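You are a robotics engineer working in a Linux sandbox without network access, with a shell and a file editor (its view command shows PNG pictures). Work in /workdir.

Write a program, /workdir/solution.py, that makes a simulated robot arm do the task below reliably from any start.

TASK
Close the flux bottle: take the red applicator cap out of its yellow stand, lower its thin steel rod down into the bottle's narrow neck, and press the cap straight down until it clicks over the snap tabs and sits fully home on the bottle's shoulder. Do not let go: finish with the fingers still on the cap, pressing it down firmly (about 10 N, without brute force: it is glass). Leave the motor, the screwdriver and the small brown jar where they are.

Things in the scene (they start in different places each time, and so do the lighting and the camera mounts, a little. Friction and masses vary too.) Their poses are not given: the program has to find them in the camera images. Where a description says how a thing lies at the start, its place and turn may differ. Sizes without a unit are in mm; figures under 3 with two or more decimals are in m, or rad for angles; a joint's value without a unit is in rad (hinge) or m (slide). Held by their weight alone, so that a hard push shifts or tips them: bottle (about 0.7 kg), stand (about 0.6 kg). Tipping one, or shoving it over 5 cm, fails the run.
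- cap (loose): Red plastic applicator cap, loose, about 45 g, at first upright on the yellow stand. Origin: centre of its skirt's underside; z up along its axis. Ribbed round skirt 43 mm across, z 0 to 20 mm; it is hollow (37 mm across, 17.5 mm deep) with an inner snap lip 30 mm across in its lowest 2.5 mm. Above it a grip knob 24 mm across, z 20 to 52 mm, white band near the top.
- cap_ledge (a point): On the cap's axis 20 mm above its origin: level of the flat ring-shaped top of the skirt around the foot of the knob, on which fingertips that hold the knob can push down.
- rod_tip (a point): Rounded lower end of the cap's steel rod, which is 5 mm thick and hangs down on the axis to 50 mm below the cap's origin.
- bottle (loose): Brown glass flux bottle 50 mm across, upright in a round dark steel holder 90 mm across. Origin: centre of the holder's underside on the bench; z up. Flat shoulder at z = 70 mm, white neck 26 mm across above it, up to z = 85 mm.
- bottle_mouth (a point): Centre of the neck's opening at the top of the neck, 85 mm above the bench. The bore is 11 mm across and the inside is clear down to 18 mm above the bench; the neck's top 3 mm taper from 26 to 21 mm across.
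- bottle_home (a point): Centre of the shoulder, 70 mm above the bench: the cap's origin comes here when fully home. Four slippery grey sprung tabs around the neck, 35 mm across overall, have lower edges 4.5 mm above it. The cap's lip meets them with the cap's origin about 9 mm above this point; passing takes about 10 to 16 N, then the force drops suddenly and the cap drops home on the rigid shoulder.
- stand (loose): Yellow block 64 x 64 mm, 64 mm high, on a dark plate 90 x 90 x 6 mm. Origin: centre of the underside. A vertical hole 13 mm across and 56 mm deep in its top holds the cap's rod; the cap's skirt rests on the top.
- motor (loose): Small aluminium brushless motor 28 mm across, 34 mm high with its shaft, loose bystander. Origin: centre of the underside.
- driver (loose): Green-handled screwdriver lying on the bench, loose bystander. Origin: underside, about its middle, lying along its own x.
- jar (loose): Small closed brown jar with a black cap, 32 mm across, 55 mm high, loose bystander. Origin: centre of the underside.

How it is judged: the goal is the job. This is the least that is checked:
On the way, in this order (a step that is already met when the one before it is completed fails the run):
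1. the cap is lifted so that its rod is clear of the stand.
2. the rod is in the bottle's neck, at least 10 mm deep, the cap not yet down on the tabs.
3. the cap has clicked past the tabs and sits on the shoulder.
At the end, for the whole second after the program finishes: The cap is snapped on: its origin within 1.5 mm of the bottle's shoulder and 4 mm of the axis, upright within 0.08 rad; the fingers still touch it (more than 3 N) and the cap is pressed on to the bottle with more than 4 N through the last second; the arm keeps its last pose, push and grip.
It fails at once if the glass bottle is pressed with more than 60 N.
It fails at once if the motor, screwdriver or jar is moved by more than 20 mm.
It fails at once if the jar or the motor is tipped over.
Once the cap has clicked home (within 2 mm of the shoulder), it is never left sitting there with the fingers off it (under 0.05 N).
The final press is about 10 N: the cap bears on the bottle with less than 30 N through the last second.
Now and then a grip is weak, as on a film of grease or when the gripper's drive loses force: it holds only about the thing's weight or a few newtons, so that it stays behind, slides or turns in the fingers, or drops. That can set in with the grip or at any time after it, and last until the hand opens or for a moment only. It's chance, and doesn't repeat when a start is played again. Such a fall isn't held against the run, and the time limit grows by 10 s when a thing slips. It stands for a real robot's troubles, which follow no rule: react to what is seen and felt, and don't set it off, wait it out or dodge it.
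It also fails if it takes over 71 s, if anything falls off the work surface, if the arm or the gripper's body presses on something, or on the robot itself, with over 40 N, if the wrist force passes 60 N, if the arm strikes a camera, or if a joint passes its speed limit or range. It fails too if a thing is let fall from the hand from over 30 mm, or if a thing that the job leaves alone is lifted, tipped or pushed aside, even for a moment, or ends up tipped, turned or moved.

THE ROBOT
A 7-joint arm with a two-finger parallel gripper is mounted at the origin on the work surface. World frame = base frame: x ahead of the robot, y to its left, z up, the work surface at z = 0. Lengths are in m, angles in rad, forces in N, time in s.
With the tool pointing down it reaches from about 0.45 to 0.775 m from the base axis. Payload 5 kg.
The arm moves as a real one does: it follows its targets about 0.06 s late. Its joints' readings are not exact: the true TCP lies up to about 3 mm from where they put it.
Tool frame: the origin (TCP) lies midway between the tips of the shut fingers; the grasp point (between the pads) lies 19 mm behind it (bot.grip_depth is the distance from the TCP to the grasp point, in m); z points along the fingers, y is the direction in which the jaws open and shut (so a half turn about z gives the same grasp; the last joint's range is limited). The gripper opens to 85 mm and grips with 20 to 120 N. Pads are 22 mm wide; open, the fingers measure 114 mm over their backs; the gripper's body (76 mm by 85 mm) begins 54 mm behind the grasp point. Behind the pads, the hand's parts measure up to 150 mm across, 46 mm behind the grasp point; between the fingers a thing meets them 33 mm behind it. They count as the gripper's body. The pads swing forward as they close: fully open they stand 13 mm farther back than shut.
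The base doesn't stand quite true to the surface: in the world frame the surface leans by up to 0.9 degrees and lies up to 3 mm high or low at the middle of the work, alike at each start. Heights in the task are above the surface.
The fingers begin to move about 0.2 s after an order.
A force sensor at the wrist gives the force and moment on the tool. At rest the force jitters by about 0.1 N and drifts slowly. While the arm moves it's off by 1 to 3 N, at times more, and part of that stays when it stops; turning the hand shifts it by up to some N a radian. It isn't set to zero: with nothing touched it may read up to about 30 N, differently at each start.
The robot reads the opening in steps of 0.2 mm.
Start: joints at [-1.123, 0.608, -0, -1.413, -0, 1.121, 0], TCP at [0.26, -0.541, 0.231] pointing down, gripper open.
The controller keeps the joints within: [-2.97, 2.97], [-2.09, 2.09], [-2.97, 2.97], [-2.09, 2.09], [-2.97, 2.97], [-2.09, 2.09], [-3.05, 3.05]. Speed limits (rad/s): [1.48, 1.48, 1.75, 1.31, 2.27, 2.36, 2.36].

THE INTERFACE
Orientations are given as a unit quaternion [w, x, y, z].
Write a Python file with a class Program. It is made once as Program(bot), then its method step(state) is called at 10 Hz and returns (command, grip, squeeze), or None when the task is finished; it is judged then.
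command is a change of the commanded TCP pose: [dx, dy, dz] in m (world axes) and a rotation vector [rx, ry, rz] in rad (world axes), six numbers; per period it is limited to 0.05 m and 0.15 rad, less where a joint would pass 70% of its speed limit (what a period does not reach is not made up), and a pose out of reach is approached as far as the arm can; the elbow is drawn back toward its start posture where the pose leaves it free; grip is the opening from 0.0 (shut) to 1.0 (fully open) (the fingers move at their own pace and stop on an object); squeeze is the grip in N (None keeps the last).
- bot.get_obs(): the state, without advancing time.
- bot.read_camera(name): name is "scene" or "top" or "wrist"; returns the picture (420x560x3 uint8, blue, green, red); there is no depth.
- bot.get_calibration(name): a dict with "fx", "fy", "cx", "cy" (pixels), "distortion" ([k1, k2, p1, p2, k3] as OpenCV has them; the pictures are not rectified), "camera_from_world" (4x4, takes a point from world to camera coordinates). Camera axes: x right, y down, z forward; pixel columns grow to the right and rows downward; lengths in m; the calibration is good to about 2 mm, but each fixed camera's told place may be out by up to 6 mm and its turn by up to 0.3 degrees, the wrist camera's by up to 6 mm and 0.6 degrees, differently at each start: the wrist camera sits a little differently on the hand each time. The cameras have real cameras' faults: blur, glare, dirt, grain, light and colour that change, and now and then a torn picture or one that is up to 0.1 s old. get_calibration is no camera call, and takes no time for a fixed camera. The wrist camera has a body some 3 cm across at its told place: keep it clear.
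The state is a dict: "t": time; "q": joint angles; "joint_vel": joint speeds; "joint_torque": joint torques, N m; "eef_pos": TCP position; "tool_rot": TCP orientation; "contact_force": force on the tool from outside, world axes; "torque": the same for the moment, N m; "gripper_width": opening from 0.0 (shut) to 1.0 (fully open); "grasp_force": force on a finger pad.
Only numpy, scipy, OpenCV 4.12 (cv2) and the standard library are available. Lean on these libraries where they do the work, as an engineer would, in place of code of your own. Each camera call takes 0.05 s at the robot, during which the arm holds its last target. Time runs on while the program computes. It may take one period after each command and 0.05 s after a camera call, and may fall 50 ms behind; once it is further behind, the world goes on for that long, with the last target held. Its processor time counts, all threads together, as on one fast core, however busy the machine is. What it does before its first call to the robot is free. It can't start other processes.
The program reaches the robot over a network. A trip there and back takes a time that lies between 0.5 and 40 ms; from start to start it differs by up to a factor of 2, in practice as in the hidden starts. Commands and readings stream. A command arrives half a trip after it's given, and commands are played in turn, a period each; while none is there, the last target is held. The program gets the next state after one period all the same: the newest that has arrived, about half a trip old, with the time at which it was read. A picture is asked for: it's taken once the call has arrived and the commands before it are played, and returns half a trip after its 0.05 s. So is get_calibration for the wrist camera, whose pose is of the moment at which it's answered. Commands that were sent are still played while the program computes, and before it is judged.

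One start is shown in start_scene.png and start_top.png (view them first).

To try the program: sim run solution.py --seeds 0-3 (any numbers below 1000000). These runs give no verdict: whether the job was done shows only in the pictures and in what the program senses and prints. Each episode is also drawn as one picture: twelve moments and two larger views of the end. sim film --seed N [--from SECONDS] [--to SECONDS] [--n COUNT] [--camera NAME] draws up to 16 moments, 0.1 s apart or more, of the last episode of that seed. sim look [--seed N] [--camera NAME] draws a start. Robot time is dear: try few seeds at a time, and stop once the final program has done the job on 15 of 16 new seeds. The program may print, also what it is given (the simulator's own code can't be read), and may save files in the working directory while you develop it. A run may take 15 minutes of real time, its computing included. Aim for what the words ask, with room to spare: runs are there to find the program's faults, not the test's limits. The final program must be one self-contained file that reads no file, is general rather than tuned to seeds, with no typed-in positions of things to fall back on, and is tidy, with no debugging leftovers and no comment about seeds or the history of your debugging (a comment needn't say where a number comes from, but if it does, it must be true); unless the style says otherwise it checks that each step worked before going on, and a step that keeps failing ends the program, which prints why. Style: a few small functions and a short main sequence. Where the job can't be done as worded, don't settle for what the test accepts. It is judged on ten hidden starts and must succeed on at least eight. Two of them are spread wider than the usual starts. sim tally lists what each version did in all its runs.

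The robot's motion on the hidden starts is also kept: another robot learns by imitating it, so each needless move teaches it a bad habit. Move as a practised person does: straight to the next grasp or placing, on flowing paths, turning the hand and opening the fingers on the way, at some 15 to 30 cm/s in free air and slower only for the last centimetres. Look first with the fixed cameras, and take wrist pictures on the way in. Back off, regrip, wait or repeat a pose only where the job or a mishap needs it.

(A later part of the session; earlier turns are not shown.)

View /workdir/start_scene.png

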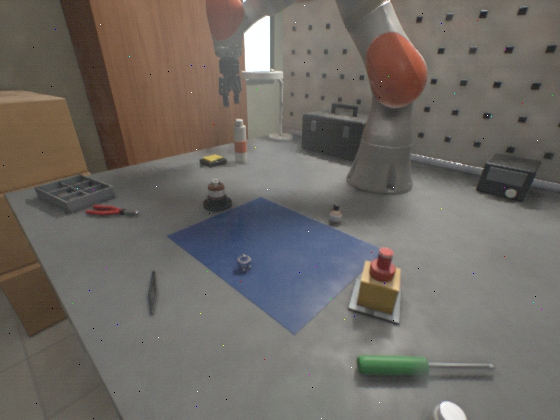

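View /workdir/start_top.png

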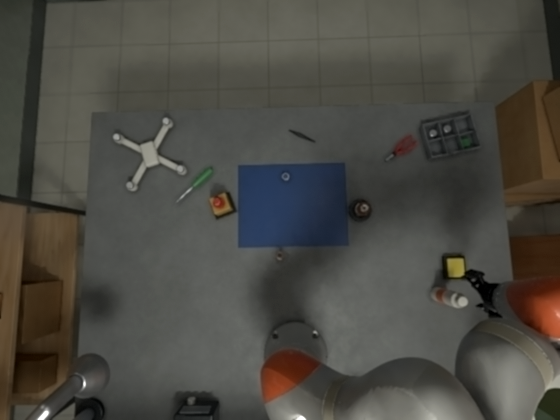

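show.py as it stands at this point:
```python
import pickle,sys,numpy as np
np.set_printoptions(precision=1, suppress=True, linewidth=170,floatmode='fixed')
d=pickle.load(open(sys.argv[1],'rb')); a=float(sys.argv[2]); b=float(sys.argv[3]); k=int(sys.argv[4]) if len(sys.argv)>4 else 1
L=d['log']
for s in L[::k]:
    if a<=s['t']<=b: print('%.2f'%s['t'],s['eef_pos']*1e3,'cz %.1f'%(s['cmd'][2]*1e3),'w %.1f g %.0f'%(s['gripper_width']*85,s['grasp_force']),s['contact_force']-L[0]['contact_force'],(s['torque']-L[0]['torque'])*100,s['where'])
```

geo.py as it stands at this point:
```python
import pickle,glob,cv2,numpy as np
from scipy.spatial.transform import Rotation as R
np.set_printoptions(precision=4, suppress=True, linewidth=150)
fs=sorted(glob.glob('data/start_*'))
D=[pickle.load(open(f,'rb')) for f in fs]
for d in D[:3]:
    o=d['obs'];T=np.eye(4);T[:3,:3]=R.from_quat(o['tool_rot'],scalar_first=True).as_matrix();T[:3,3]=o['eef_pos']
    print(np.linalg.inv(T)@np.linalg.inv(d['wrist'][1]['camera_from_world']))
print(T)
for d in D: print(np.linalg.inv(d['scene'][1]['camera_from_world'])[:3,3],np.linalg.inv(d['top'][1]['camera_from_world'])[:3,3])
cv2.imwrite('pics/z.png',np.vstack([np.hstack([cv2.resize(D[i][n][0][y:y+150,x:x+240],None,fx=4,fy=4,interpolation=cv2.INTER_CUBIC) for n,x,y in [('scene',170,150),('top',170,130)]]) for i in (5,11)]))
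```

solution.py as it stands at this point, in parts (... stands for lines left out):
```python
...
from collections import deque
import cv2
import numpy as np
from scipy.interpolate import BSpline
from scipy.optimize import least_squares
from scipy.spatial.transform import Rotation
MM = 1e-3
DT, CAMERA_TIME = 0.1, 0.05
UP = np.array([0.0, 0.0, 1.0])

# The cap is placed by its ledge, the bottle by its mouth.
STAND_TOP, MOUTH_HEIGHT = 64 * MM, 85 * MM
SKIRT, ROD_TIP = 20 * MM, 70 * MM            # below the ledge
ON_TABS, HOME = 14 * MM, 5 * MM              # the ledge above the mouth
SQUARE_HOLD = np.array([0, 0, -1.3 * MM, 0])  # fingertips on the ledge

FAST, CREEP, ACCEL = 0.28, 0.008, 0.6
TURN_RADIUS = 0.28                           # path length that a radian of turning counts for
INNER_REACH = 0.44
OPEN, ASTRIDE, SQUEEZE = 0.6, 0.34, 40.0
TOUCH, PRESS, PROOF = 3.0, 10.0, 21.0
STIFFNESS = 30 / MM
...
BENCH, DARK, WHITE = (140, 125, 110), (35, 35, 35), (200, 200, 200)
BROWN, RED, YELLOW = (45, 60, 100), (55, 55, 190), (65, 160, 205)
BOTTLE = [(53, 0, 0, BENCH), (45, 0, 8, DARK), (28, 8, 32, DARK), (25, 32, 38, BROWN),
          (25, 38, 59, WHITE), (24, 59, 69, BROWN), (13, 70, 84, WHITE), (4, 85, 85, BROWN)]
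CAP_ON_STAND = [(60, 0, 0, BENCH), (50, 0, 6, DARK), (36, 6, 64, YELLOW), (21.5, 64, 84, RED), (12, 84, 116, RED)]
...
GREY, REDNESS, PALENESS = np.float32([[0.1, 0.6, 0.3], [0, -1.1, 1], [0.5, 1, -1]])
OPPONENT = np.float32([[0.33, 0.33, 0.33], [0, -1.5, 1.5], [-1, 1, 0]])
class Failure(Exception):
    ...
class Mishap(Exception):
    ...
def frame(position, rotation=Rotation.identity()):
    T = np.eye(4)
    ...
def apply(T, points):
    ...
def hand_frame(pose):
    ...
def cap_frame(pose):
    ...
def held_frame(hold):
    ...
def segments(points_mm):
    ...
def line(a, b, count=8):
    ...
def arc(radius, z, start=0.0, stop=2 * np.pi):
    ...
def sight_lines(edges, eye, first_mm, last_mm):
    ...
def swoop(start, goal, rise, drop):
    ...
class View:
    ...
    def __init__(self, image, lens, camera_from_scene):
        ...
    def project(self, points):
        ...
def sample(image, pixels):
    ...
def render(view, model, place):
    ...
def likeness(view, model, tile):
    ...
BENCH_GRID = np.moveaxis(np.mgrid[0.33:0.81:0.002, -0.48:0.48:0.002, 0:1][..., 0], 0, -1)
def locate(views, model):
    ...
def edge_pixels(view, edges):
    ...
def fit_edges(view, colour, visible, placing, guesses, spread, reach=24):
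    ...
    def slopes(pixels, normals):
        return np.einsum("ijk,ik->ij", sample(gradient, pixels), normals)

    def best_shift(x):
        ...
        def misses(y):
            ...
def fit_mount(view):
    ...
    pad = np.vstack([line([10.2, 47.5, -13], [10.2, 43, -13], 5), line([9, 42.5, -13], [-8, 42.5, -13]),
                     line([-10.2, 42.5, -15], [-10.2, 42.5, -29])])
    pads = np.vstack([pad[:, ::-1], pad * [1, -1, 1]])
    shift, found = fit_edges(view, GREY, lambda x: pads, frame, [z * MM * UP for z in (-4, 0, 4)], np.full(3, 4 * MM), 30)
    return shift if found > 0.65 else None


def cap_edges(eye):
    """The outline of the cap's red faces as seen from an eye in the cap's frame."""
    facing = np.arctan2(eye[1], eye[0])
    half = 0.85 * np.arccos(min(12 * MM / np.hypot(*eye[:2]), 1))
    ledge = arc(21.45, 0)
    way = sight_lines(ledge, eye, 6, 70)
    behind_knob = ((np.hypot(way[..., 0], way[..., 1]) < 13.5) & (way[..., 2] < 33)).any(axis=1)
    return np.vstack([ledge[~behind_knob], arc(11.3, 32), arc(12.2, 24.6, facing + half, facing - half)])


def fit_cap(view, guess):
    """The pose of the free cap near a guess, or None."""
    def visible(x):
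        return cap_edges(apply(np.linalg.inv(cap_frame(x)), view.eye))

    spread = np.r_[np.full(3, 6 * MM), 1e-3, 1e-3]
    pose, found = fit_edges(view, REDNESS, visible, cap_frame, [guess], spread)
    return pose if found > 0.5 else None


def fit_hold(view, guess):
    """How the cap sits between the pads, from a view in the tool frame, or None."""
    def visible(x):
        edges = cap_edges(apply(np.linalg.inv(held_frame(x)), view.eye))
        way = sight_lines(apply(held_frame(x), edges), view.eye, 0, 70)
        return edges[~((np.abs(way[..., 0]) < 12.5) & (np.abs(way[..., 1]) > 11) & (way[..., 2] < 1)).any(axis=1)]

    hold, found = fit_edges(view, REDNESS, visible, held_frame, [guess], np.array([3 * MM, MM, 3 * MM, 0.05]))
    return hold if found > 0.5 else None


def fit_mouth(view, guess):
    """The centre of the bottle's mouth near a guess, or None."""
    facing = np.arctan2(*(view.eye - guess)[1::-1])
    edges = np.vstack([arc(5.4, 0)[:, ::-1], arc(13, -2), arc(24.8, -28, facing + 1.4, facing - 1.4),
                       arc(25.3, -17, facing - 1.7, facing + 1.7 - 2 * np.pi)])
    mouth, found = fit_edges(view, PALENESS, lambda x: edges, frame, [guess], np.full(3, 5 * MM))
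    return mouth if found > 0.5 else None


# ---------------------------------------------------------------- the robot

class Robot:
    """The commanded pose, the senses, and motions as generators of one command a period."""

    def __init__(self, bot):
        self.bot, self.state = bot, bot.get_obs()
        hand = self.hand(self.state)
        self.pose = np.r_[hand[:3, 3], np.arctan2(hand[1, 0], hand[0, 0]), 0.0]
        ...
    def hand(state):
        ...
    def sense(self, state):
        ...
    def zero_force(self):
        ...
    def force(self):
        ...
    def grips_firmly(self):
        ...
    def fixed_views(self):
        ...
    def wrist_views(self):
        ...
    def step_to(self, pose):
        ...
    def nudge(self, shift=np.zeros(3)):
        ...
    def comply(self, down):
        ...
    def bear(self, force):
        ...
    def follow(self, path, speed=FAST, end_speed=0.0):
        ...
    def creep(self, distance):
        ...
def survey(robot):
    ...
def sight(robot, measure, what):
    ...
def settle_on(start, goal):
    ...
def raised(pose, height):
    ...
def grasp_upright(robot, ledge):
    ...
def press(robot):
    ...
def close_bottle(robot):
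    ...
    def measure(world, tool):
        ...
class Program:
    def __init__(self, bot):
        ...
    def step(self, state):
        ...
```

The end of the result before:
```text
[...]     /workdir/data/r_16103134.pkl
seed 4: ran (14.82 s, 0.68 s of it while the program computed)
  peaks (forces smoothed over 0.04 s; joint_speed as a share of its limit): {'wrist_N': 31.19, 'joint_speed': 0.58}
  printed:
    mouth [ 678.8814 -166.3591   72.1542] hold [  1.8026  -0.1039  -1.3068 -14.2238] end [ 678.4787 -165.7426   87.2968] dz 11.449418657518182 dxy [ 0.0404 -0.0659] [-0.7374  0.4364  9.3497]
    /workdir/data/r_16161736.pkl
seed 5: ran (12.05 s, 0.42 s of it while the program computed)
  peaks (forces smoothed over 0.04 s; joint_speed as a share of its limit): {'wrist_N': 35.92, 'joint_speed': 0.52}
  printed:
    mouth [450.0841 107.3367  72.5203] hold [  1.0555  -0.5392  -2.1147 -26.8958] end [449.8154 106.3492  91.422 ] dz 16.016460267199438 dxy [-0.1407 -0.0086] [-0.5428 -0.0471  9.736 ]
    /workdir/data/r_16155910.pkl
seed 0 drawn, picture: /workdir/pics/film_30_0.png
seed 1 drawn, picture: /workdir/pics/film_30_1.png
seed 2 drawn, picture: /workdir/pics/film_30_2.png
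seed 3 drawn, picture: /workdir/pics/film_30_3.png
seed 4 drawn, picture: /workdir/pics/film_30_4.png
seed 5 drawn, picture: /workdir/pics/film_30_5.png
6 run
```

```bash
cd /workdir; python3 show.py data/r_16100876.pkl 4.2 6.0 | cut -c1-130;  python3 show.py data/r_16100876.pkl 8 20 | cut -c1-130; python3 show.py data/r_16103134.pkl 2.8 4.8 | cut -c1-130
cat > dv.py <<'E'
import pickle,glob,sys,cv2,numpy as np
import solution as S
from solution import *
np.set_printoptions(precision=2, suppress=True, linewidth=170)
def views(d,i):
    p=d['pics'][i]; a,b=p['st0'],p['st']; h=Robot.hand(b); h[:3,3]+=.05/max(b['t']-a['t'],.05)*(a['eef_pos']-b['eef_pos'])
    return View(p['img'],d['lens'],d['M']@np.linalg.inv(h)),View(p['img'],d['lens'],d['M'])
LAST={}
_f=S.fit_edges
def fe(view,colour,visible,placing,*a,**k):
    x,q=_f(view,colour,visible,placing,*a,**k); LAST.update(view=view,E=apply(placing(x),visible(x)),q=q,x=x); return x,q
S.fit_edges=fe
def draw(k=4,size=(120,140),view=None,E=None):
    view=view or LAST['view']; uv=view.project(LAST['E'] if E is None else E).mean(1); lo=((uv.max(0)+uv.min(0))/2-np.array(size)/2).round()
    im=cv2.getRectSubPix(view.image,size,tuple(lo+(np.array(size)-1)/2)); im=((im/255.)**.7*255).astype(np.uint8)
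    im=cv2.resize(im,None,fx=k,fy=k,interpolation=cv2.INTER_CUBIC)
    for p in uv: cv2.circle(im,tuple(((p-lo+.5)*k).astype(int)),1+(k>3),(0,255,0),-1)
    cv2.putText(im,'%.2f'%LAST['q'],(5,20),0,.7,(0,255,255),2)
    return im
def sheet(ims,n,fn='pics/z.png'):
    ims=ims+[ims[0]*0]*(-len(ims)%n); cv2.imwrite(fn,np.vstack([np.hstack(ims[i:i+n]) for i in range(0,len(ims),n)]))
E
cat > t7.py <<'E'
from dv import *
A=[];B=[]
for f in sorted(glob.glob('data/r_161*')):
    d=pickle.load(open(f,'rb'))
    for n,i,r,a in d['fits']:
        if n=='fit_hold':
            x=fit_hold(views(d,i)[1],a[0]); im=draw(); print(f,LAST['x']*1e3,LAST['q'])
        if n=='fit_mouth': fit_mouth(views(d,i)[0],a[0]); im2=draw(6,(80,80))
    A.append(np.vstack([im,im2]))
sheet(A[:4],4)
E
python3 t7.py
```

View /workdir/pics/z.png

```text
4.22 [443.8 153.6 151.9] cz 133.6 w 51.1 g 0 [0.5 0.4 1.5] [ 0.1 -1.6 -0.1] grasp_upright/follow
4.32 [442.2 151.6 140.8] cz 124.5 w 51.1 g 0 [0.5 0.2 0.3] [ 1.2 -1.1  1.2] grasp_upright/follow
4.42 [440.0 148.8 130.2] cz 115.1 w 51.1 g 0 [-0.8 -0.6 -0.1] [-0.7  0.1 -0.6] grasp_upright/follow
4.52 [438.5 146.8 120.9] cz 102.2 w 51.1 g 0 [-0.9 -0.1  1.3] [-0.4  0.5 -1.2] grasp_upright/follow
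4.62 [438.0 146.0 110.3] cz 94.0 w 51.1 g 0 [ 0.3 -0.9  1.5] [-0.8 -1.3 -0.1] grasp_upright/follow
4.72 [437.8 146.0  99.1] cz 89.8 w 51.1 g 0 [ 0.6 -0.6  0.3] [ 0.5  2.1 -0.3] grasp_upright/follow
4.82 [437.7 146.0  92.4] cz 88.3 w 40.3 g 0 [ 0.6  0.3 -0.5] [0.4 0.9 0.2] grasp_upright/follow
4.92 [437.7 146.0  89.2] cz 86.8 w 29.0 g 0 [ 0.1 -0.5 -0.3] [ 1.0 -0.1 -0.4] grasp_upright/follow
5.02 [437.8 146.0  87.7] cz 85.3 w 28.8 g 0 [-0.1  0.1 -0.3] [-0.5  0.4 -0.9] grasp_upright/follow
5.12 [437.8 146.0  86.3] cz 84.5 w 28.8 g 0 [ 0.0 -0.6 -0.2] [ 0.8 -0.9  0.9] grasp_upright/creep/comply/nudge
5.22 [437.8 146.0  85.1] cz 85.1 w 28.8 g 8 [-3.0 -1.0 16.0] [-24.4  86.6  -2.0] grasp_upright/creep/nudge
5.32 [437.8 146.0  85.1] cz 85.3 w 28.8 g 9 [-3.5 -1.2 17.5] [-35.0 108.5  -0.7] grasp_upright/bear/comply/nudge
5.42 [437.8 146.0  85.3] cz 85.4 w 28.8 g 2 [-1.2 -0.3  3.7] [-6.6 21.5  0.3] grasp_upright/bear/comply/nudge
5.52 [437.8 146.0  85.4] cz 85.3 w 28.8 g 0 [-0.0 -0.2  0.9] [-0.1 -5.6  0.4] grasp_upright/bear/comply/nudge
5.62 [438.0 146.1  85.6] cz 91.2 w 22.8 g 39 [-0.9 -0.4 14.2] [-12.4  32.1  -1.1] follow
5.72 [437.6 146.0  87.6] cz 103.0 w 22.8 g 39 [ 0.2 -0.8 -1.1] [-0.1  0.9  0.3] follow
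5.82 [437.6 145.9  95.5] cz 120.7 w 22.8 g 39 [ 0.1 -0.3 -1.9] [ 0.1 -1.1  0.1] follow
5.92 [437.6 145.9 109.5] cz 140.3 w 22.8 g 39 [-0.4 -1.2 -1.3] [ 0.6 -1.3 -0.0] follow
8.05 [ 536.9 -128.7  193.0] cz 169.3 w 22.8 g 39 [0.3 0.5 0.3] [-0.8 -1.4 -0.6] follow
8.15 [ 534.0 -129.2  178.4] cz 158.7 w 22.8 g 39 [-0.1 -1.2 -0.2] [-0.5  1.5  0.5] follow
8.25 [ 532.9 -129.4  165.3] cz 152.3 w 22.8 g 39 [-0.3  0.2 -0.9] [ 0.5  0.9 -0.1] follow
8.35 [ 532.9 -129.4  156.2] cz 149.6 w 22.8 g 39 [-0.1  0.0 -0.9] [-0.2 -0.7  0.9] follow
8.45 [ 533.1 -129.4  151.2] cz 148.1 w 22.8 g 39 [ 2.5 -1.1 -0.7] [-12.2 -42.1  -0.7] follow
8.55 [ 533.1 -129.4  149.0] cz 146.7 w 22.8 g 39 [ 1.7 -0.8 -0.5] [-12.4 -43.5  -0.1] follow
8.65 [ 533.2 -129.4  147.6] cz 145.2 w 22.8 g 39 [ 1.6 -1.1 -0.2] [-12.4 -38.5  -0.1] follow
8.75 [ 533.2 -129.5  146.1] cz 144.4 w 22.8 g 39 [ 1.6 -0.9 -0.6] [-12.9 -37.1   0.6] creep/comply/nudge
8.85 [ 533.2 -129.4  144.9] cz 143.6 w 22.8 g 39 [ 1.5 -0.9 -0.1] [-14.4 -39.4   1.3] creep/comply/nudge
8.95 [ 533.2 -129.4  144.1] cz 142.8 w 22.8 g 39 [ 1.6 -0.8 -0.5] [-13.3 -36.8   0.3] creep/comply/nudge
9.05 [ 533.2 -129.4  143.3] cz 142.0 w 22.8 g 39 [ 1.6 -1.0 -0.2] [-13.0 -36.1  -0.2] creep/comply/nudge
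9.15 [ 533.2 -129.4  142.5] cz 141.2 w 22.8 g 39 [ 1.6 -1.2 -0.4] [-14.2 -35.7  -0.2] creep/comply/nudge
9.25 [ 533.2 -129.4  141.7] cz 140.4 w 22.8 g 39 [ 1.5 -0.9 -0.4] [-14.1 -37.2   0.7] creep/comply/nudge
9.35 [ 533.2 -129.4  140.9] cz 139.6 w 22.8 g 39 [ 1.6 -0.7 -0.1] [-14.5 -35.2  -0.1] creep/comply/nudge
9.45 [ 533.2 -129.4  140.1] cz 138.8 w 22.8 g 39 [ 1.2 -0.8 -0.2] [-13.1 -34.4  -0.4] creep/comply/nudge
9.55 [ 533.2 -129.4  139.3] cz 138.0 w 22.8 g 39 [ 1.1 -0.9 -0.2] [-13.4 -34.8   1.0] creep/comply/nudge
9.65 [ 533.1 -129.4  138.5] cz 137.2 w 22.8 g 39 [ 1.3 -1.1  0.3] [-13.0 -33.9  -1.0] creep/comply/nudge
9.75 [ 533.1 -129.5  137.7] cz 136.4 w 22.8 g 39 [ 1.3 -0.9  0.2] [-13.2 -34.8   0.5] creep/comply/nudge
9.85 [ 533.1 -129.4  136.9] cz 129.7 w 22.8 g 39 [ 1.1 -0.7 -0.1] [-13.3 -34.6   0.9] follow
9.95 [ 533.2 -129.5  134.0] cz 121.9 w 22.8 g 40 [ 0.4 -0.6  0.1] [ -4.3 -14.1  -0.6] follow
10.05 [ 533.2 -129.4  126.9] cz 114.0 w 22.8 g 40 [ 0.8 -0.4  0.6] [ -7.7 -18.2  -0.1] follow
10.15 [ 533.1 -129.4  118.9] cz 106.2 w 22.8 g 40 [ 0.3 -0.6 -0.7] [ -6.3 -15.3  -0.0] follow
10.25 [ 533.1 -129.4  111.1] cz 99.7 w 22.8 g 40 [ 0.2 -1.4 -0.4] [-3.0 -8.2  0.5] follow
10.35 [ 533.0 -129.4  103.7] cz 96.8 w 22.8 g 40 [ 0.1 -0.3 -0.9] [-2.0 -4.7  0.2] follow
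10.45 [ 533.5 -129.5   99.1] cz 95.3 w 22.8 g 45 [ 0.2 -0.1 29.3] [  9.6 -51.5   2.7] follow
10.55 [ 533.6 -129.5   96.7] cz 93.8 w 22.8 g 41 [ 2.3 -0.3  4.8] [ -5.4 -65.2   0.1] follow
10.65 [ 533.6 -129.5   95.1] cz 92.4 w 22.8 g 42 [ 2.6 -0.7 10.0] [-14.6 -55.3   0.0] follow
10.75 [ 533.6 -129.5   93.7] cz 91.6 w 22.8 g 41 [ 4.0 -0.8  1.2] [-16.6 -72.5   0.8] press/comply/nudge
10.85 [ 533.4 -129.5   92.2] cz 90.8 w 22.8 g 41 [ 2.2 -1.3  2.2] [-13.5 -53.6   0.4] press/comply/nudge
10.95 [ 532.9 -129.3   91.1] cz 90.0 w 22.8 g 41 [-0.1 -1.0 -6.3] [-5.2  8.3  1.8] press/comply/nudge
11.05 [ 533.0 -129.4   90.4] cz 89.2 w 22.8 g 41 [ 0.2 -0.5 -0.6] [-0.7  0.1  1.1] press/comply/nudge
11.15 [ 533.0 -129.4   89.7] cz 88.4 w 22.8 g 43 [-0.8  0.6 10.0] [10.6 38.7 -0.7] press/comply/nudge
11.25 [ 533.3 -129.4   89.5] cz 88.7 w 22.8 g 48 [-4.6  1.3 33.6] [  9.7 145.7  -0.1] press/bear/comply/nudge
11.35 [ 533.3 -129.4   89.5] cz 89.1 w 22.8 g 48 [-3.5  0.5 32.9] [ -0.3 125.9   0.9] press/bear/comply/nudge
11.45 [ 533.2 -129.4   89.6] cz 89.2 w 22.8 g 45 [ 0.3 -1.0 19.5] [-22.6  23.6   1.7] press/bear/comply/nudge
11.55 [ 533.1 -129.4   89.7] cz 89.3 w 22.8 g 44 [ 2.6 -1.4 12.6] [-30.5 -39.3   3.0] press/bear/comply/nudge
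11.65 [ 533.0 -129.4   89.7] cz 89.3 w 22.8 g 43 [ 1.9 -1.1 11.5] [-20.3 -27.4   1.7] press/bear/comply/nudge
11.75 [ 533.0 -129.3   89.7] cz 89.3 w 22.8 g 43 [ 2.0 -0.9 10.6] [-18.7 -25.2   2.2] press/bear/comply/nudge
11.85 [ 533.0 -129.3   89.7] cz 89.3 w 22.8 g 43 [ 2.2 -1.0 10.2] [-18.8 -30.7   1.1] press/bear/comply/nudge
11.95 [ 532.9 -129.3   89.7] cz 89.4 w 22.8 g 43 [ 2.0 -0.9 10.2] [-16.5 -26.2   3.2] press/bear/comply/nudge
12.05 [ 532.9 -129.3   89.7] cz 89.4 w 22.8 g 43 [ 2.2 -1.0  9.7] [-18.3 -29.8   1.7] press/bear/comply/nudge
12.15 [ 532.9 -129.3   89.7] cz 89.4 w 22.8 g 43 [ 2.2 -0.8  9.6] [-17.7 -30.4   1.1] 
2.87 [ 520.1 -256.1  152.4] cz 135.3 w 51.1 g 0 [ 0.5 -0.7  0.5] [-0.4 -1.4 -1.2] grasp_upright/follow
3.03 [ 520.5 -255.7  142.4] cz 122.4 w 51.1 g 0 [-0.1 -0.9  0.6] [-0.3 -1.5 -1.1] grasp_upright/follow
3.13 [ 521.2 -254.0  129.5] cz 111.6 w 51.1 g 0 [-0.6 -0.6 -0.2] [ 0.2  0.2 -0.6] grasp_upright/follow
3.23 [ 522.2 -252.2  117.5] cz 100.0 w 51.1 g 0 [-0.1 -0.9 -0.3] [ 1.1 -0.6 -0.5] grasp_upright/follow
3.33 [ 522.5 -251.6  106.3] cz 92.8 w 51.1 g 0 [ 0.4 -1.2 -0.2] [ 1.7  0.1 -1.0] grasp_upright/follow
3.43 [ 522.4 -251.6   96.6] cz 89.5 w 51.1 g 0 [-0.9 -0.4 -0.2] [ 1.7  0.5 -0.4] grasp_upright/follow
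3.53 [ 522.3 -251.6   91.2] cz 88.0 w 39.0 g 0 [-0.1 -0.3 -0.6] [-0.0  0.8  0.2] grasp_upright/follow
3.63 [ 522.4 -251.6   88.7] cz 86.6 w 29.0 g 0 [-0.0 -0.5 -0.8] [-0.6  1.5 -0.3] grasp_upright/follow
3.73 [ 522.5 -251.6   87.3] cz 85.1 w 28.8 g 0 [-0.2 -0.4 -0.1] [ 1.8 -0.3 -1.4] grasp_upright/follow
3.83 [ 522.5 -251.6   85.9] cz 84.3 w 28.8 g 0 [-0.1 -0.0 -0.2] [ 1.1  0.4 -2.3] grasp_upright/creep/comply/nudge
3.93 [ 522.4 -251.6   84.7] cz 83.5 w 28.8 g 0 [-0.0 -0.0 -0.1] [ 0.8 -0.8  1.3] grasp_upright/creep/comply/nudge
4.03 [ 522.5 -251.6   83.9] cz 82.7 w 28.8 g 0 [ 0.0 -0.3 -0.2] [ 1.2  0.1 -0.8] grasp_upright/creep/comply/nudge
4.13 [ 522.5 -251.6   83.1] cz 83.1 w 28.8 g 4 [-1.5 -0.3  7.0] [-3.4 42.1 -1.9] grasp_upright/creep/nudge
4.23 [ 522.5 -251.6   83.1] cz 83.2 w 28.8 g 3 [-1.8  0.5  7.2] [12.9 47.0 -3.2] grasp_upright/bear/comply/nudge
4.33 [ 522.5 -251.6   83.2] cz 83.2 w 28.8 g 1 [-0.7 -0.3  1.3] [-0.8  6.0  1.4] grasp_upright/bear/comply/nudge
4.43 [ 522.5 -251.7   83.3] cz 83.2 w 28.8 g 1 [-0.3 -0.6  1.1] [-3.0  2.9 -0.2] grasp_upright/bear/comply/nudge
4.53 [ 522.6 -251.8   83.6] cz 89.1 w 22.8 g 39 [-1.3 -0.2 11.0] [-1.4 38.2 -1.2] follow
4.63 [ 522.3 -251.6   85.8] cz 100.9 w 22.8 g 39 [-0.8  0.4 -1.4] [2.7 0.0 0.1] follow
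4.73 [ 522.3 -251.5   94.3] cz 118.6 w 22.8 g 39 [ 0.1 -0.0 -1.8] [ 2.1 -1.3 -0.9] follow
data/r_16100876.pkl [  1.73  -1.07  -2.65 -30.74] 0.5671641791044776
data/r_16100876.pkl [  1.73  -1.14  -2.88 -33.24] 0.5147058823529411
data/r_16103134.pkl [  0.25  -0.48   1.38 -32.66] 0.5909090909090909
data/r_16103134.pkl [  0.24  -0.48   1.39 -32.19] 0.5606060606060606
data/r_16103163.pkl [  1.28  -0.42  -2.46 -42.08] 0.6666666666666666
data/r_16103163.pkl [  1.09  -0.46  -2.42 -47.83] 0.6811594202898551
data/r_16105439.pkl [  0.8   -0.4   -2.25 -45.58] 0.7424242424242424
data/r_16105439.pkl [  0.85  -0.44  -2.34 -45.01] 0.7538461538461538
data/r_16155910.pkl [  1.07  -0.52  -2.12 -26.96] 0.75
data/r_16155910.pkl [  1.04  -0.56  -2.11 -26.83] 0.7230769230769231
data/r_16161736.pkl [  1.76  -0.16  -1.36 -16.4 ] 0.6515151515151515
data/r_16161736.pkl [  1.85  -0.05  -1.25 -12.05] 0.6363636363636364
```

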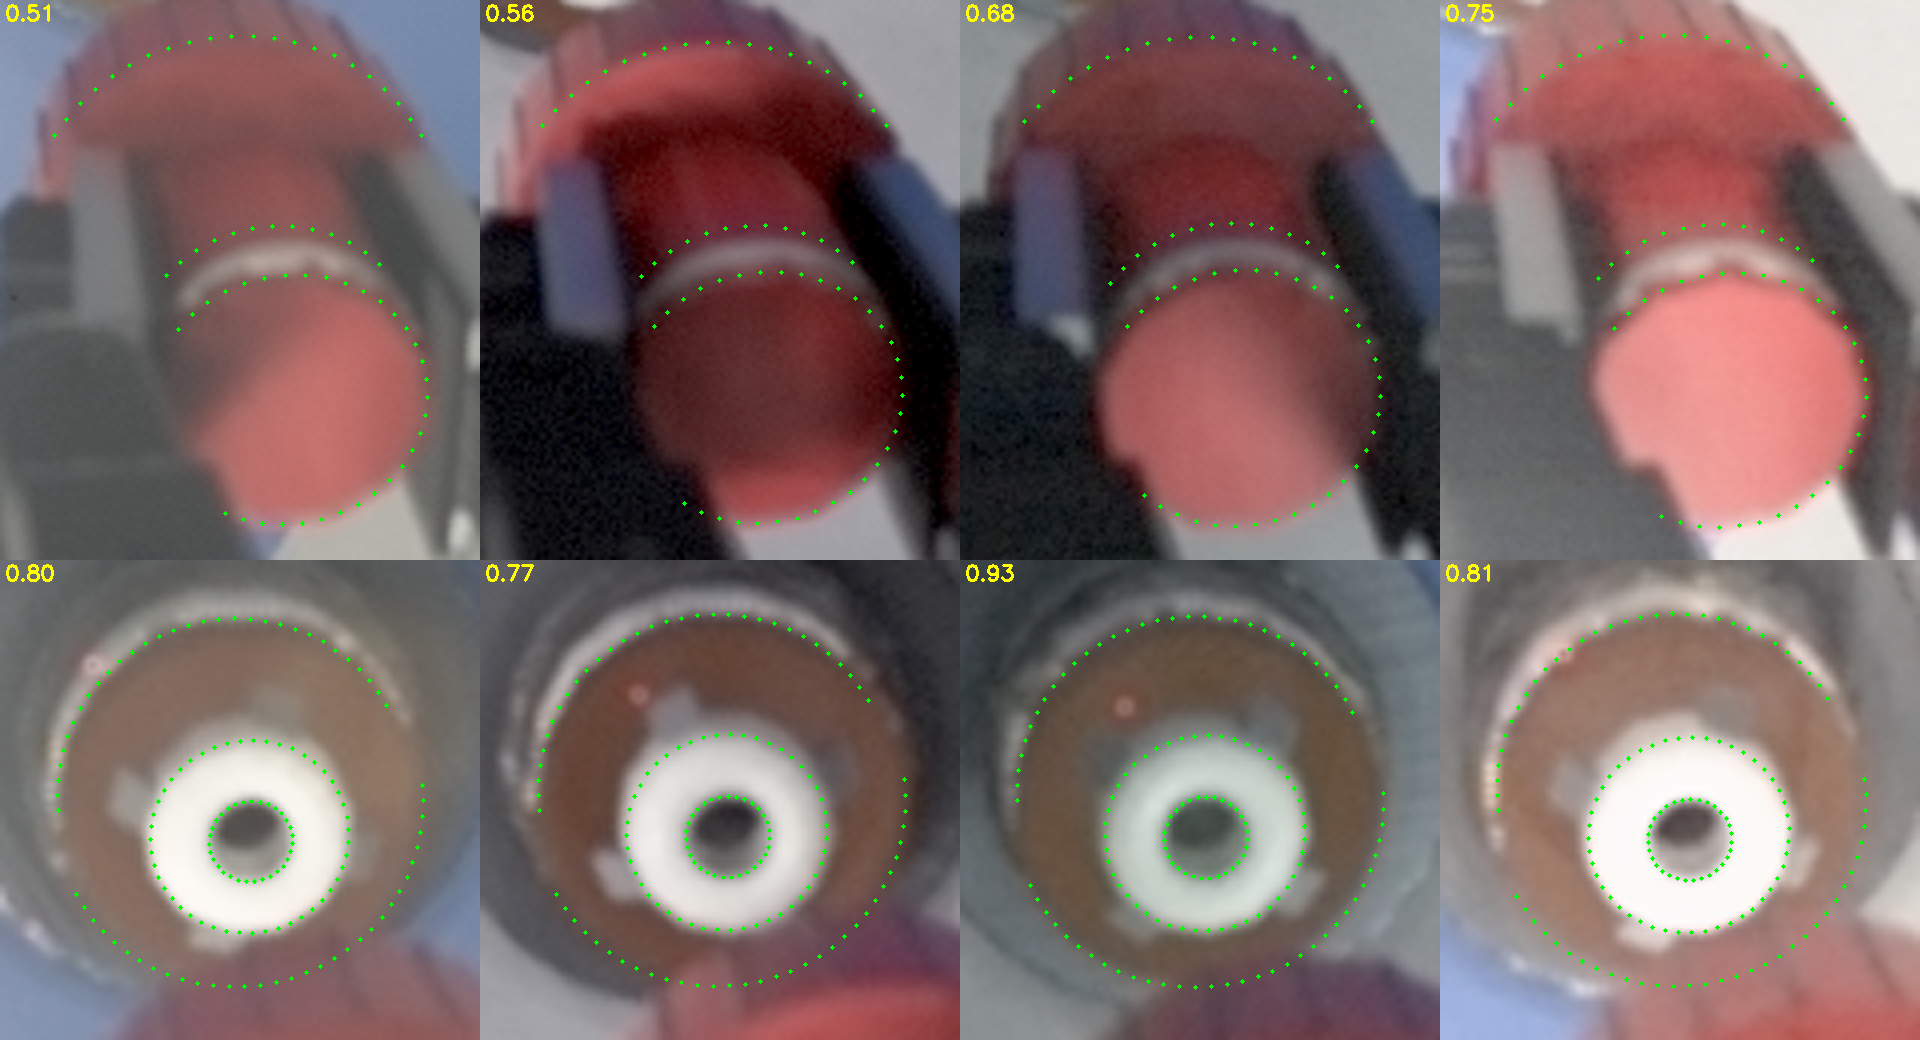

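```bash
cd /workdir; cat > t8.py <<'E'
from dv import *
D=[pickle.load(open(f,'rb')) for f in sorted(glob.glob('data/r_161*'))]
def truth(d):
    L=d['log']; g=next(s for s in L if s['grasp_force']>30)
    return g['eef_pos']+[0,0,.001], L[-1]['eef_pos']+[0,0,.001-.005]
A=[np.array(truth(d)) for d in D]; P=np.vstack(A)-np.tile([[0,0,.084],[0,0,.085]],(len(D),1))
c=np.linalg.lstsq(np.c_[P[:,:2],np.ones(len(P))],P[:,2],rcond=None)[0]; print(c*1e3,(np.c_[P[:,:2],np.ones(len(P))]@c-P[:,2])*1e3)
def ring_bias(view,col,E,T):
    ch=cv2.GaussianBlur(view.image@col,(0,0),1.); g=np.dstack([cv2.Sobel(ch,-1,1,0),cv2.Sobel(ch,-1,0,1)])/8
    p,n=edge_pixels(view,apply(T,E)); st=np.arange(-4,4.1,.25); s=np.einsum('ijk,ik->ij',sample(g,p[:,None]+st[:,None]*n[:,None]),n)
    return st[s.argmax(1)],s.max(1)
# each ring alone, at true height: radius and centre
from scipy.optimize import least_squares
def ringfit(view,col,r,z,a0,a1,c):
    a=np.linspace(a0,a1,50); mk=lambda x:segments(np.c_[x[2]*np.cos(a)+x[0],x[2]*np.sin(a)+x[1],z+0*a]); x=np.array([0,0,r],float)
    for it in range(3):
        o,s=ring_bias(view,col,mk(x),frame(c)); p,n=edge_pixels(view,mk(x)+c); seen=p+o[:,None]*n; w=np.clip(s/np.percentile(s,70),0,1)
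        x=least_squares(lambda y:w*((view.project(mk(y)+c).mean(1)-seen)*n).sum(1),x,loss='soft_l1',f_scale=.5).x
    return x
for d,(led,m) in zip(D,A):
    for n,i,r,a in d['fits']:
        if n=='fit_mouth':
            v=views(d,i)[0]; c=v.eye+(r-v.eye)*(m[2]-v.eye[2])/(r[2]-v.eye[2]); f=np.arctan2(*(v.eye-c)[1::-1])
            print('M',(c-m)[:2]*1e3,ringfit(v,PALENESS,5.3,0,6.28,0,c),ringfit(v,PALENESS,12.5,-2,0,6.28,c),ringfit(v,PALENESS,24,-22,f+2.2,f-2.2,c),ringfit(v,REDNESS,24,-22,f-2.2,f+2.2,c),ringfit(v,GREY,45,-79,f+2.2,f-2.2,c))
for d,(led,m) in zip(D,A):
    for n,i,r,a in d['fits']:
        if n=='fit_cap':
            v=views(d,i)[0]; c=v.eye+(r[:3]-v.eye)*(led[2]-v.eye[2])/(r[2]-v.eye[2]); f=np.arctan2(*(v.eye-c)[1::-1])
            print('C',(r[:3]-led)*1e3,ringfit(v,REDNESS,21.4,0,f-2.2,f+2.2,c),ringfit(v,REDNESS,11.3,32,0,6.28,c),ringfit(v,REDNESS,12.2,26,f+1.3,f-1.3,c))
E
python3 t8.py
```

```text
[-13.36   3.85   8.21] [ 0.29 -0.11 -0.31 -2.17  0.16  0.88  0.65 -0.24 -0.14  0.18  0.58  0.21]
M [ 3.21 -1.27] [0.06 0.02 5.17] [ 0.09 -0.02 12.48] [-0.78 -0.14 24.77] [-0.46  0.02 24.55] [-3.04 -4.37 47.58]
M [ 3.21 -1.27] [ 0.04 -0.03  5.07] [ 0.13  0.08 12.56] [-0.77 -0.14 24.65] [-1.07  0.1  24.77] [-3.12 -4.29 47.5 ]
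M [ 2.43 -0.98] [ 0.07 -0.    4.97] [ 0.2  -0.18 12.4 ] [-1.2   0.41 24.61] [-0.99  0.51 24.46] [-6.   -0.71 48.14]
M [ 2.41 -1.16] [ 0.03 -0.01  4.98] [ 0.27 -0.08 12.37] [-1.23  0.37 24.58] [-1.12  0.47 24.5 ] [-6.27 -0.59 48.18]
M [ 1.73 -0.33] [0.01 0.03 5.26] [-0.05  0.1  12.25] [-0.42  0.6  24.81] [-0.45  0.64 24.71] [ 1.89 -1.47 47.12]
M [ 1.68 -0.52] [-0.1   0.04  5.3 ] [-0.07  0.01 12.29] [-0.33  0.67 24.74] [-0.47  0.55 24.63] [ 1.75 -1.52 47.07]
M [1.42 0.55] [ 0.16 -0.11  4.72] [ 0.34 -0.26 12.94] [-0.2   0.04 24.56] [-0.43  0.37 24.75] [-0.76  0.4  46.09]
M [1.31 0.52] [ 0.11 -0.11  4.77] [ 0.21 -0.24 12.89] [-0.03 -0.12 24.46] [-0.3   0.25 24.73] [-1.09  0.73 45.99]
M [ 2.86 -1.51] [-0.04  0.2   5.11] [ 0.19  0.02 12.25] [-0.77  0.19 24.52] [-0.71  0.22 24.5 ] [-0.04 -3.85 46.19]
M [ 2.79 -1.49] [0.05 0.11 5.1 ] [ 0.47 -0.37 12.18] [-0.88  0.18 24.6 ] [-0.86  0.19 24.56] [ 0.05 -3.63 46.21]
M [ 1.98 -2.48] [ 0.38 -0.11  4.63] [ 0.05 -0.32 12.72] [-0.01  0.83 24.68] [-0.14  0.72 24.6 ] [ 1.21 -0.32 49.83]
M [ 1.94 -2.53] [ 0.89 -0.71  4.1 ] [ 0.05 -0.37 12.92] [-0.    0.93 24.81] [-0.28  0.91 24.82] [ 2.22 -0.22 49.15]
C [-0.14 -0.09 -2.17] [-0.18 -0.07 21.23] [ 0.16 -0.02 11.22] [-0.33  0.29 13.74]
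C [-0.12 -0.02 -2.39] [-0.21 -0.13 21.19] [ 0.17  0.02 11.22] [-0.24  0.31 13.52]
C [-0.14  0.22 -0.62] [ 0.15 -0.15 21.25] [-0.11  0.05 11.16] [-0.34  0.25 13.44]
C [-0.14  0.19 -3.7 ] [ 0.13 -0.08 20.95] [-0.04 -0.07 11.05] [-0.07  0.07 12.99]
C [-0.2   0.04 -0.35] [ 0.1  -0.07 21.27] [-0.05  0.04 11.26] [-0.47  0.34 13.4 ]
C [-0.23  0.17 -1.93] [ 0.08 -0.12 21.28] [ 0.02  0.1  10.96] [-0.32  0.59 13.8 ]
C [-0.18  0.02 -1.74] [-0.05  0.04 21.34] [-0.03  0.05 11.  ] [-0.26  0.55 13.67]
C [ 0.02  0.21 -2.29] [ 0.01  0.19 21.33] [ 0.07 -0.29 11.13] [ 0.21 -0.32 12.14]
C [ 0.15 -0.1  -1.19] [-0.09  0.18 21.38] [-0.03 -0.29 11.15] [-0.06  0.1  12.73]
C [-0.19  0.11 -2.52] [ 0.04 -0.13 21.17] [ 0.05  0.17 10.94] [-0.27  0.46 13.64]
C [-0.27  0.18 -2.71] [ 0.01 -0.09 21.18] [ 0.04  0.09 10.98] [-0.02  0.3  13.35]
C [-0.1  -0.02 -3.64] [-0.08  0.06 21.1 ] [ 0.17 -0.08 11.08] [ 0.1   0.36 13.39]
C [-0.07  0.   -3.14] [-0.07  0.06 21.15] [ 0.17 -0.05 11.07] [ 0.01  0.19 13.23]
```

```bash
cd /workdir; python3 - <<'E'
s=open('solution.py').read()
a=s.index('def cap_edges'); b=s.index('def fit_cap')
s=s[:a]+'''def cap_edges(eye):
    """The outline of the cap's red faces as seen from an eye in the cap's frame."""
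    ledge = arc(21.25, 0)
    way = sight_lines(ledge, eye, 6, 70)
    behind_knob = ((np.hypot(way[..., 0], way[..., 1]) < 13.5) & (way[..., 2] < 33)).any(axis=1)
    return np.vstack([ledge[~behind_knob], arc(11.1, 32)])


'''+s[b:]
a=s.index('def fit_mouth'); b=s.index('# ---------------------------------------------------------------- the robot')
s=s[:a]+'''def fit_mouth(view, guess):
    """The centre of the bottle's mouth near a guess, or None."""
    def placing(x):
        return frame(x[:3], Rotation.from_rotvec([x[3], x[4], 0]))

    facing = np.arctan2(*(view.eye - guess)[1::-1])
    bore, neck, shoulder = arc(5.1, 0)[:, ::-1], arc(12.5, -2), arc(24.6, -20, facing + 2.4, facing - 2.4)
    edges = np.vstack([bore, neck, shoulder])
    x, found = fit_edges(view, PALENESS, lambda x: edges, placing, [np.r_[guess, 0, 0]], np.r_[np.full(3, 3 * MM), 0.03, 0.03])
    return x[:3] if found > 0.5 else None


'''+s[b:]
s=s.replace("np.array([3 * MM, MM, 3 * MM, 0.05])","np.array([MM, MM, 0.3 * MM, 0.003])").replace("0, 0, -1.3 * MM","0, 0, -1 * MM")
open('solution.py','w').write(s)
E
cat > t9.py <<'E'
from dv import *
for f in sorted(glob.glob(sys.argv[1])):
    d=pickle.load(open(f,'rb')); L=d['log']; g=next(s for s in L if s['grasp_force']>30)
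    led,m=g['eef_pos']+[0,0,.001], L[-1]['eef_pos']+[0,0,.001-.005]; print(f)
    for n,i,r,a in d['fits']:
        if n=='fit_hold': fit_hold(views(d,i)[1],SQUARE_HOLD); print('   hold',LAST['x']*1e3,round(LAST['q'],2),apply(held_frame(LAST['x']),-ROD_TIP*UP)*1e3)
        if n=='fit_mouth': fit_mouth(views(d,i)[0],a[0]); print(' mouth',(LAST['x']-np.r_[m,0,0])*1e3,round(LAST['q'],2))
        if n=='fit_cap': fit_cap(views(d,i)[0],a[0]); print('cap',(LAST['x'][:3]-led)*1e3,round(LAST['q'],2))
E
python3 t9.py 'data/r_161*'
```

```text
data/r_16100876.pkl
cap [ 0.35 -0.51 -0.19] 0.94
cap [ 0.4  -0.45 -0.45] 0.97
 mouth [  3.13  -1.13  -0.88 -17.41  13.85] 0.82
   hold [ 1.44 -0.25 -1.08 -0.24] 0.66 [ 1.42 -0.25 68.92]
 mouth [  3.23  -1.18  -0.36 -10.7   25.18] 0.87
   hold [ 1.45 -0.25 -1.08 -0.72] 0.57 [ 1.4  -0.25 68.92]
data/r_16103134.pkl
cap [ 0.23 -0.27  1.31] 0.94
cap [ 0.2  -0.23 -1.99] 0.92
cap [ 0.17 -0.44  1.47] 0.96
 mouth [ 1.83 -0.15 -4.97  3.06 32.41] 0.81
   hold [  1.15  -0.83  -0.49 -39.2 ] 0.75 [-1.59 -0.83 69.46]
 mouth [ 1.69 -0.25 -5.17 -1.57 32.59] 0.83
   hold [  1.2   -0.87  -0.51 -37.66] 0.75 [-1.43 -0.87 69.44]
data/r_16103163.pkl
cap [ 0.21 -0.29  0.1 ] 0.89
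cap [ 0.26 -0.41  0.19] 0.95
 mouth [ 1.35  0.06 -2.14  6.68  1.6 ] 0.95
   hold [  1.79  -0.25  -2.01 -16.46] 0.55 [ 0.64 -0.25 67.98]
 mouth [ 1.33 -0.15 -1.8   8.3   1.39] 0.96
   hold [  1.57  -0.23  -1.68 -16.  ] 0.62 [ 0.45 -0.23 68.31]
data/r_16105439.pkl
cap [ 0.54 -0.31 -0.01] 0.77
cap [ 0.55 -0.51  0.6 ] 0.77
 mouth [1.64 0.3  0.89 1.47 9.15] 0.85
   hold [  0.87  -0.04  -1.68 -33.98] 0.77 [-1.51 -0.04 68.27]
 mouth [1.52 0.32 0.82 1.5  4.11] 0.87
   hold [  0.89  -0.03  -1.6  -31.83] 0.77 [-1.34 -0.03 68.37]
data/r_16155910.pkl
cap [ 0.24 -0.32 -0.45] 0.93
cap [ 0.15 -0.25 -0.76] 0.95
 mouth [ 2.29 -0.86 -3.45 -6.72 12.76] 0.9
   hold [ 1.25 -0.04 -1.26 -9.37] 0.72 [ 0.59 -0.04 68.74]
 mouth [ 2.4  -1.   -2.36 -8.85 18.04] 0.86
   hold [ 1.32 -0.13 -1.33 -8.32] 0.66 [ 0.74 -0.13 68.67]
data/r_16161736.pkl
cap [ 0.27 -0.49 -1.56] 0.89
cap [ 0.27 -0.41 -1.42] 0.97
 mouth [ 2.   -2.77  0.51 37.99 -0.4 ] 0.88
   hold [ 2.05  0.05 -1.14 -0.44] 0.69 [ 2.02  0.05 68.86]
 mouth [ 2.14 -3.1   1.82 43.99 -8.9 ] 0.83
   hold [ 2.09  0.15 -1.14 -0.29] 0.67 [ 2.07  0.15 68.86]
```

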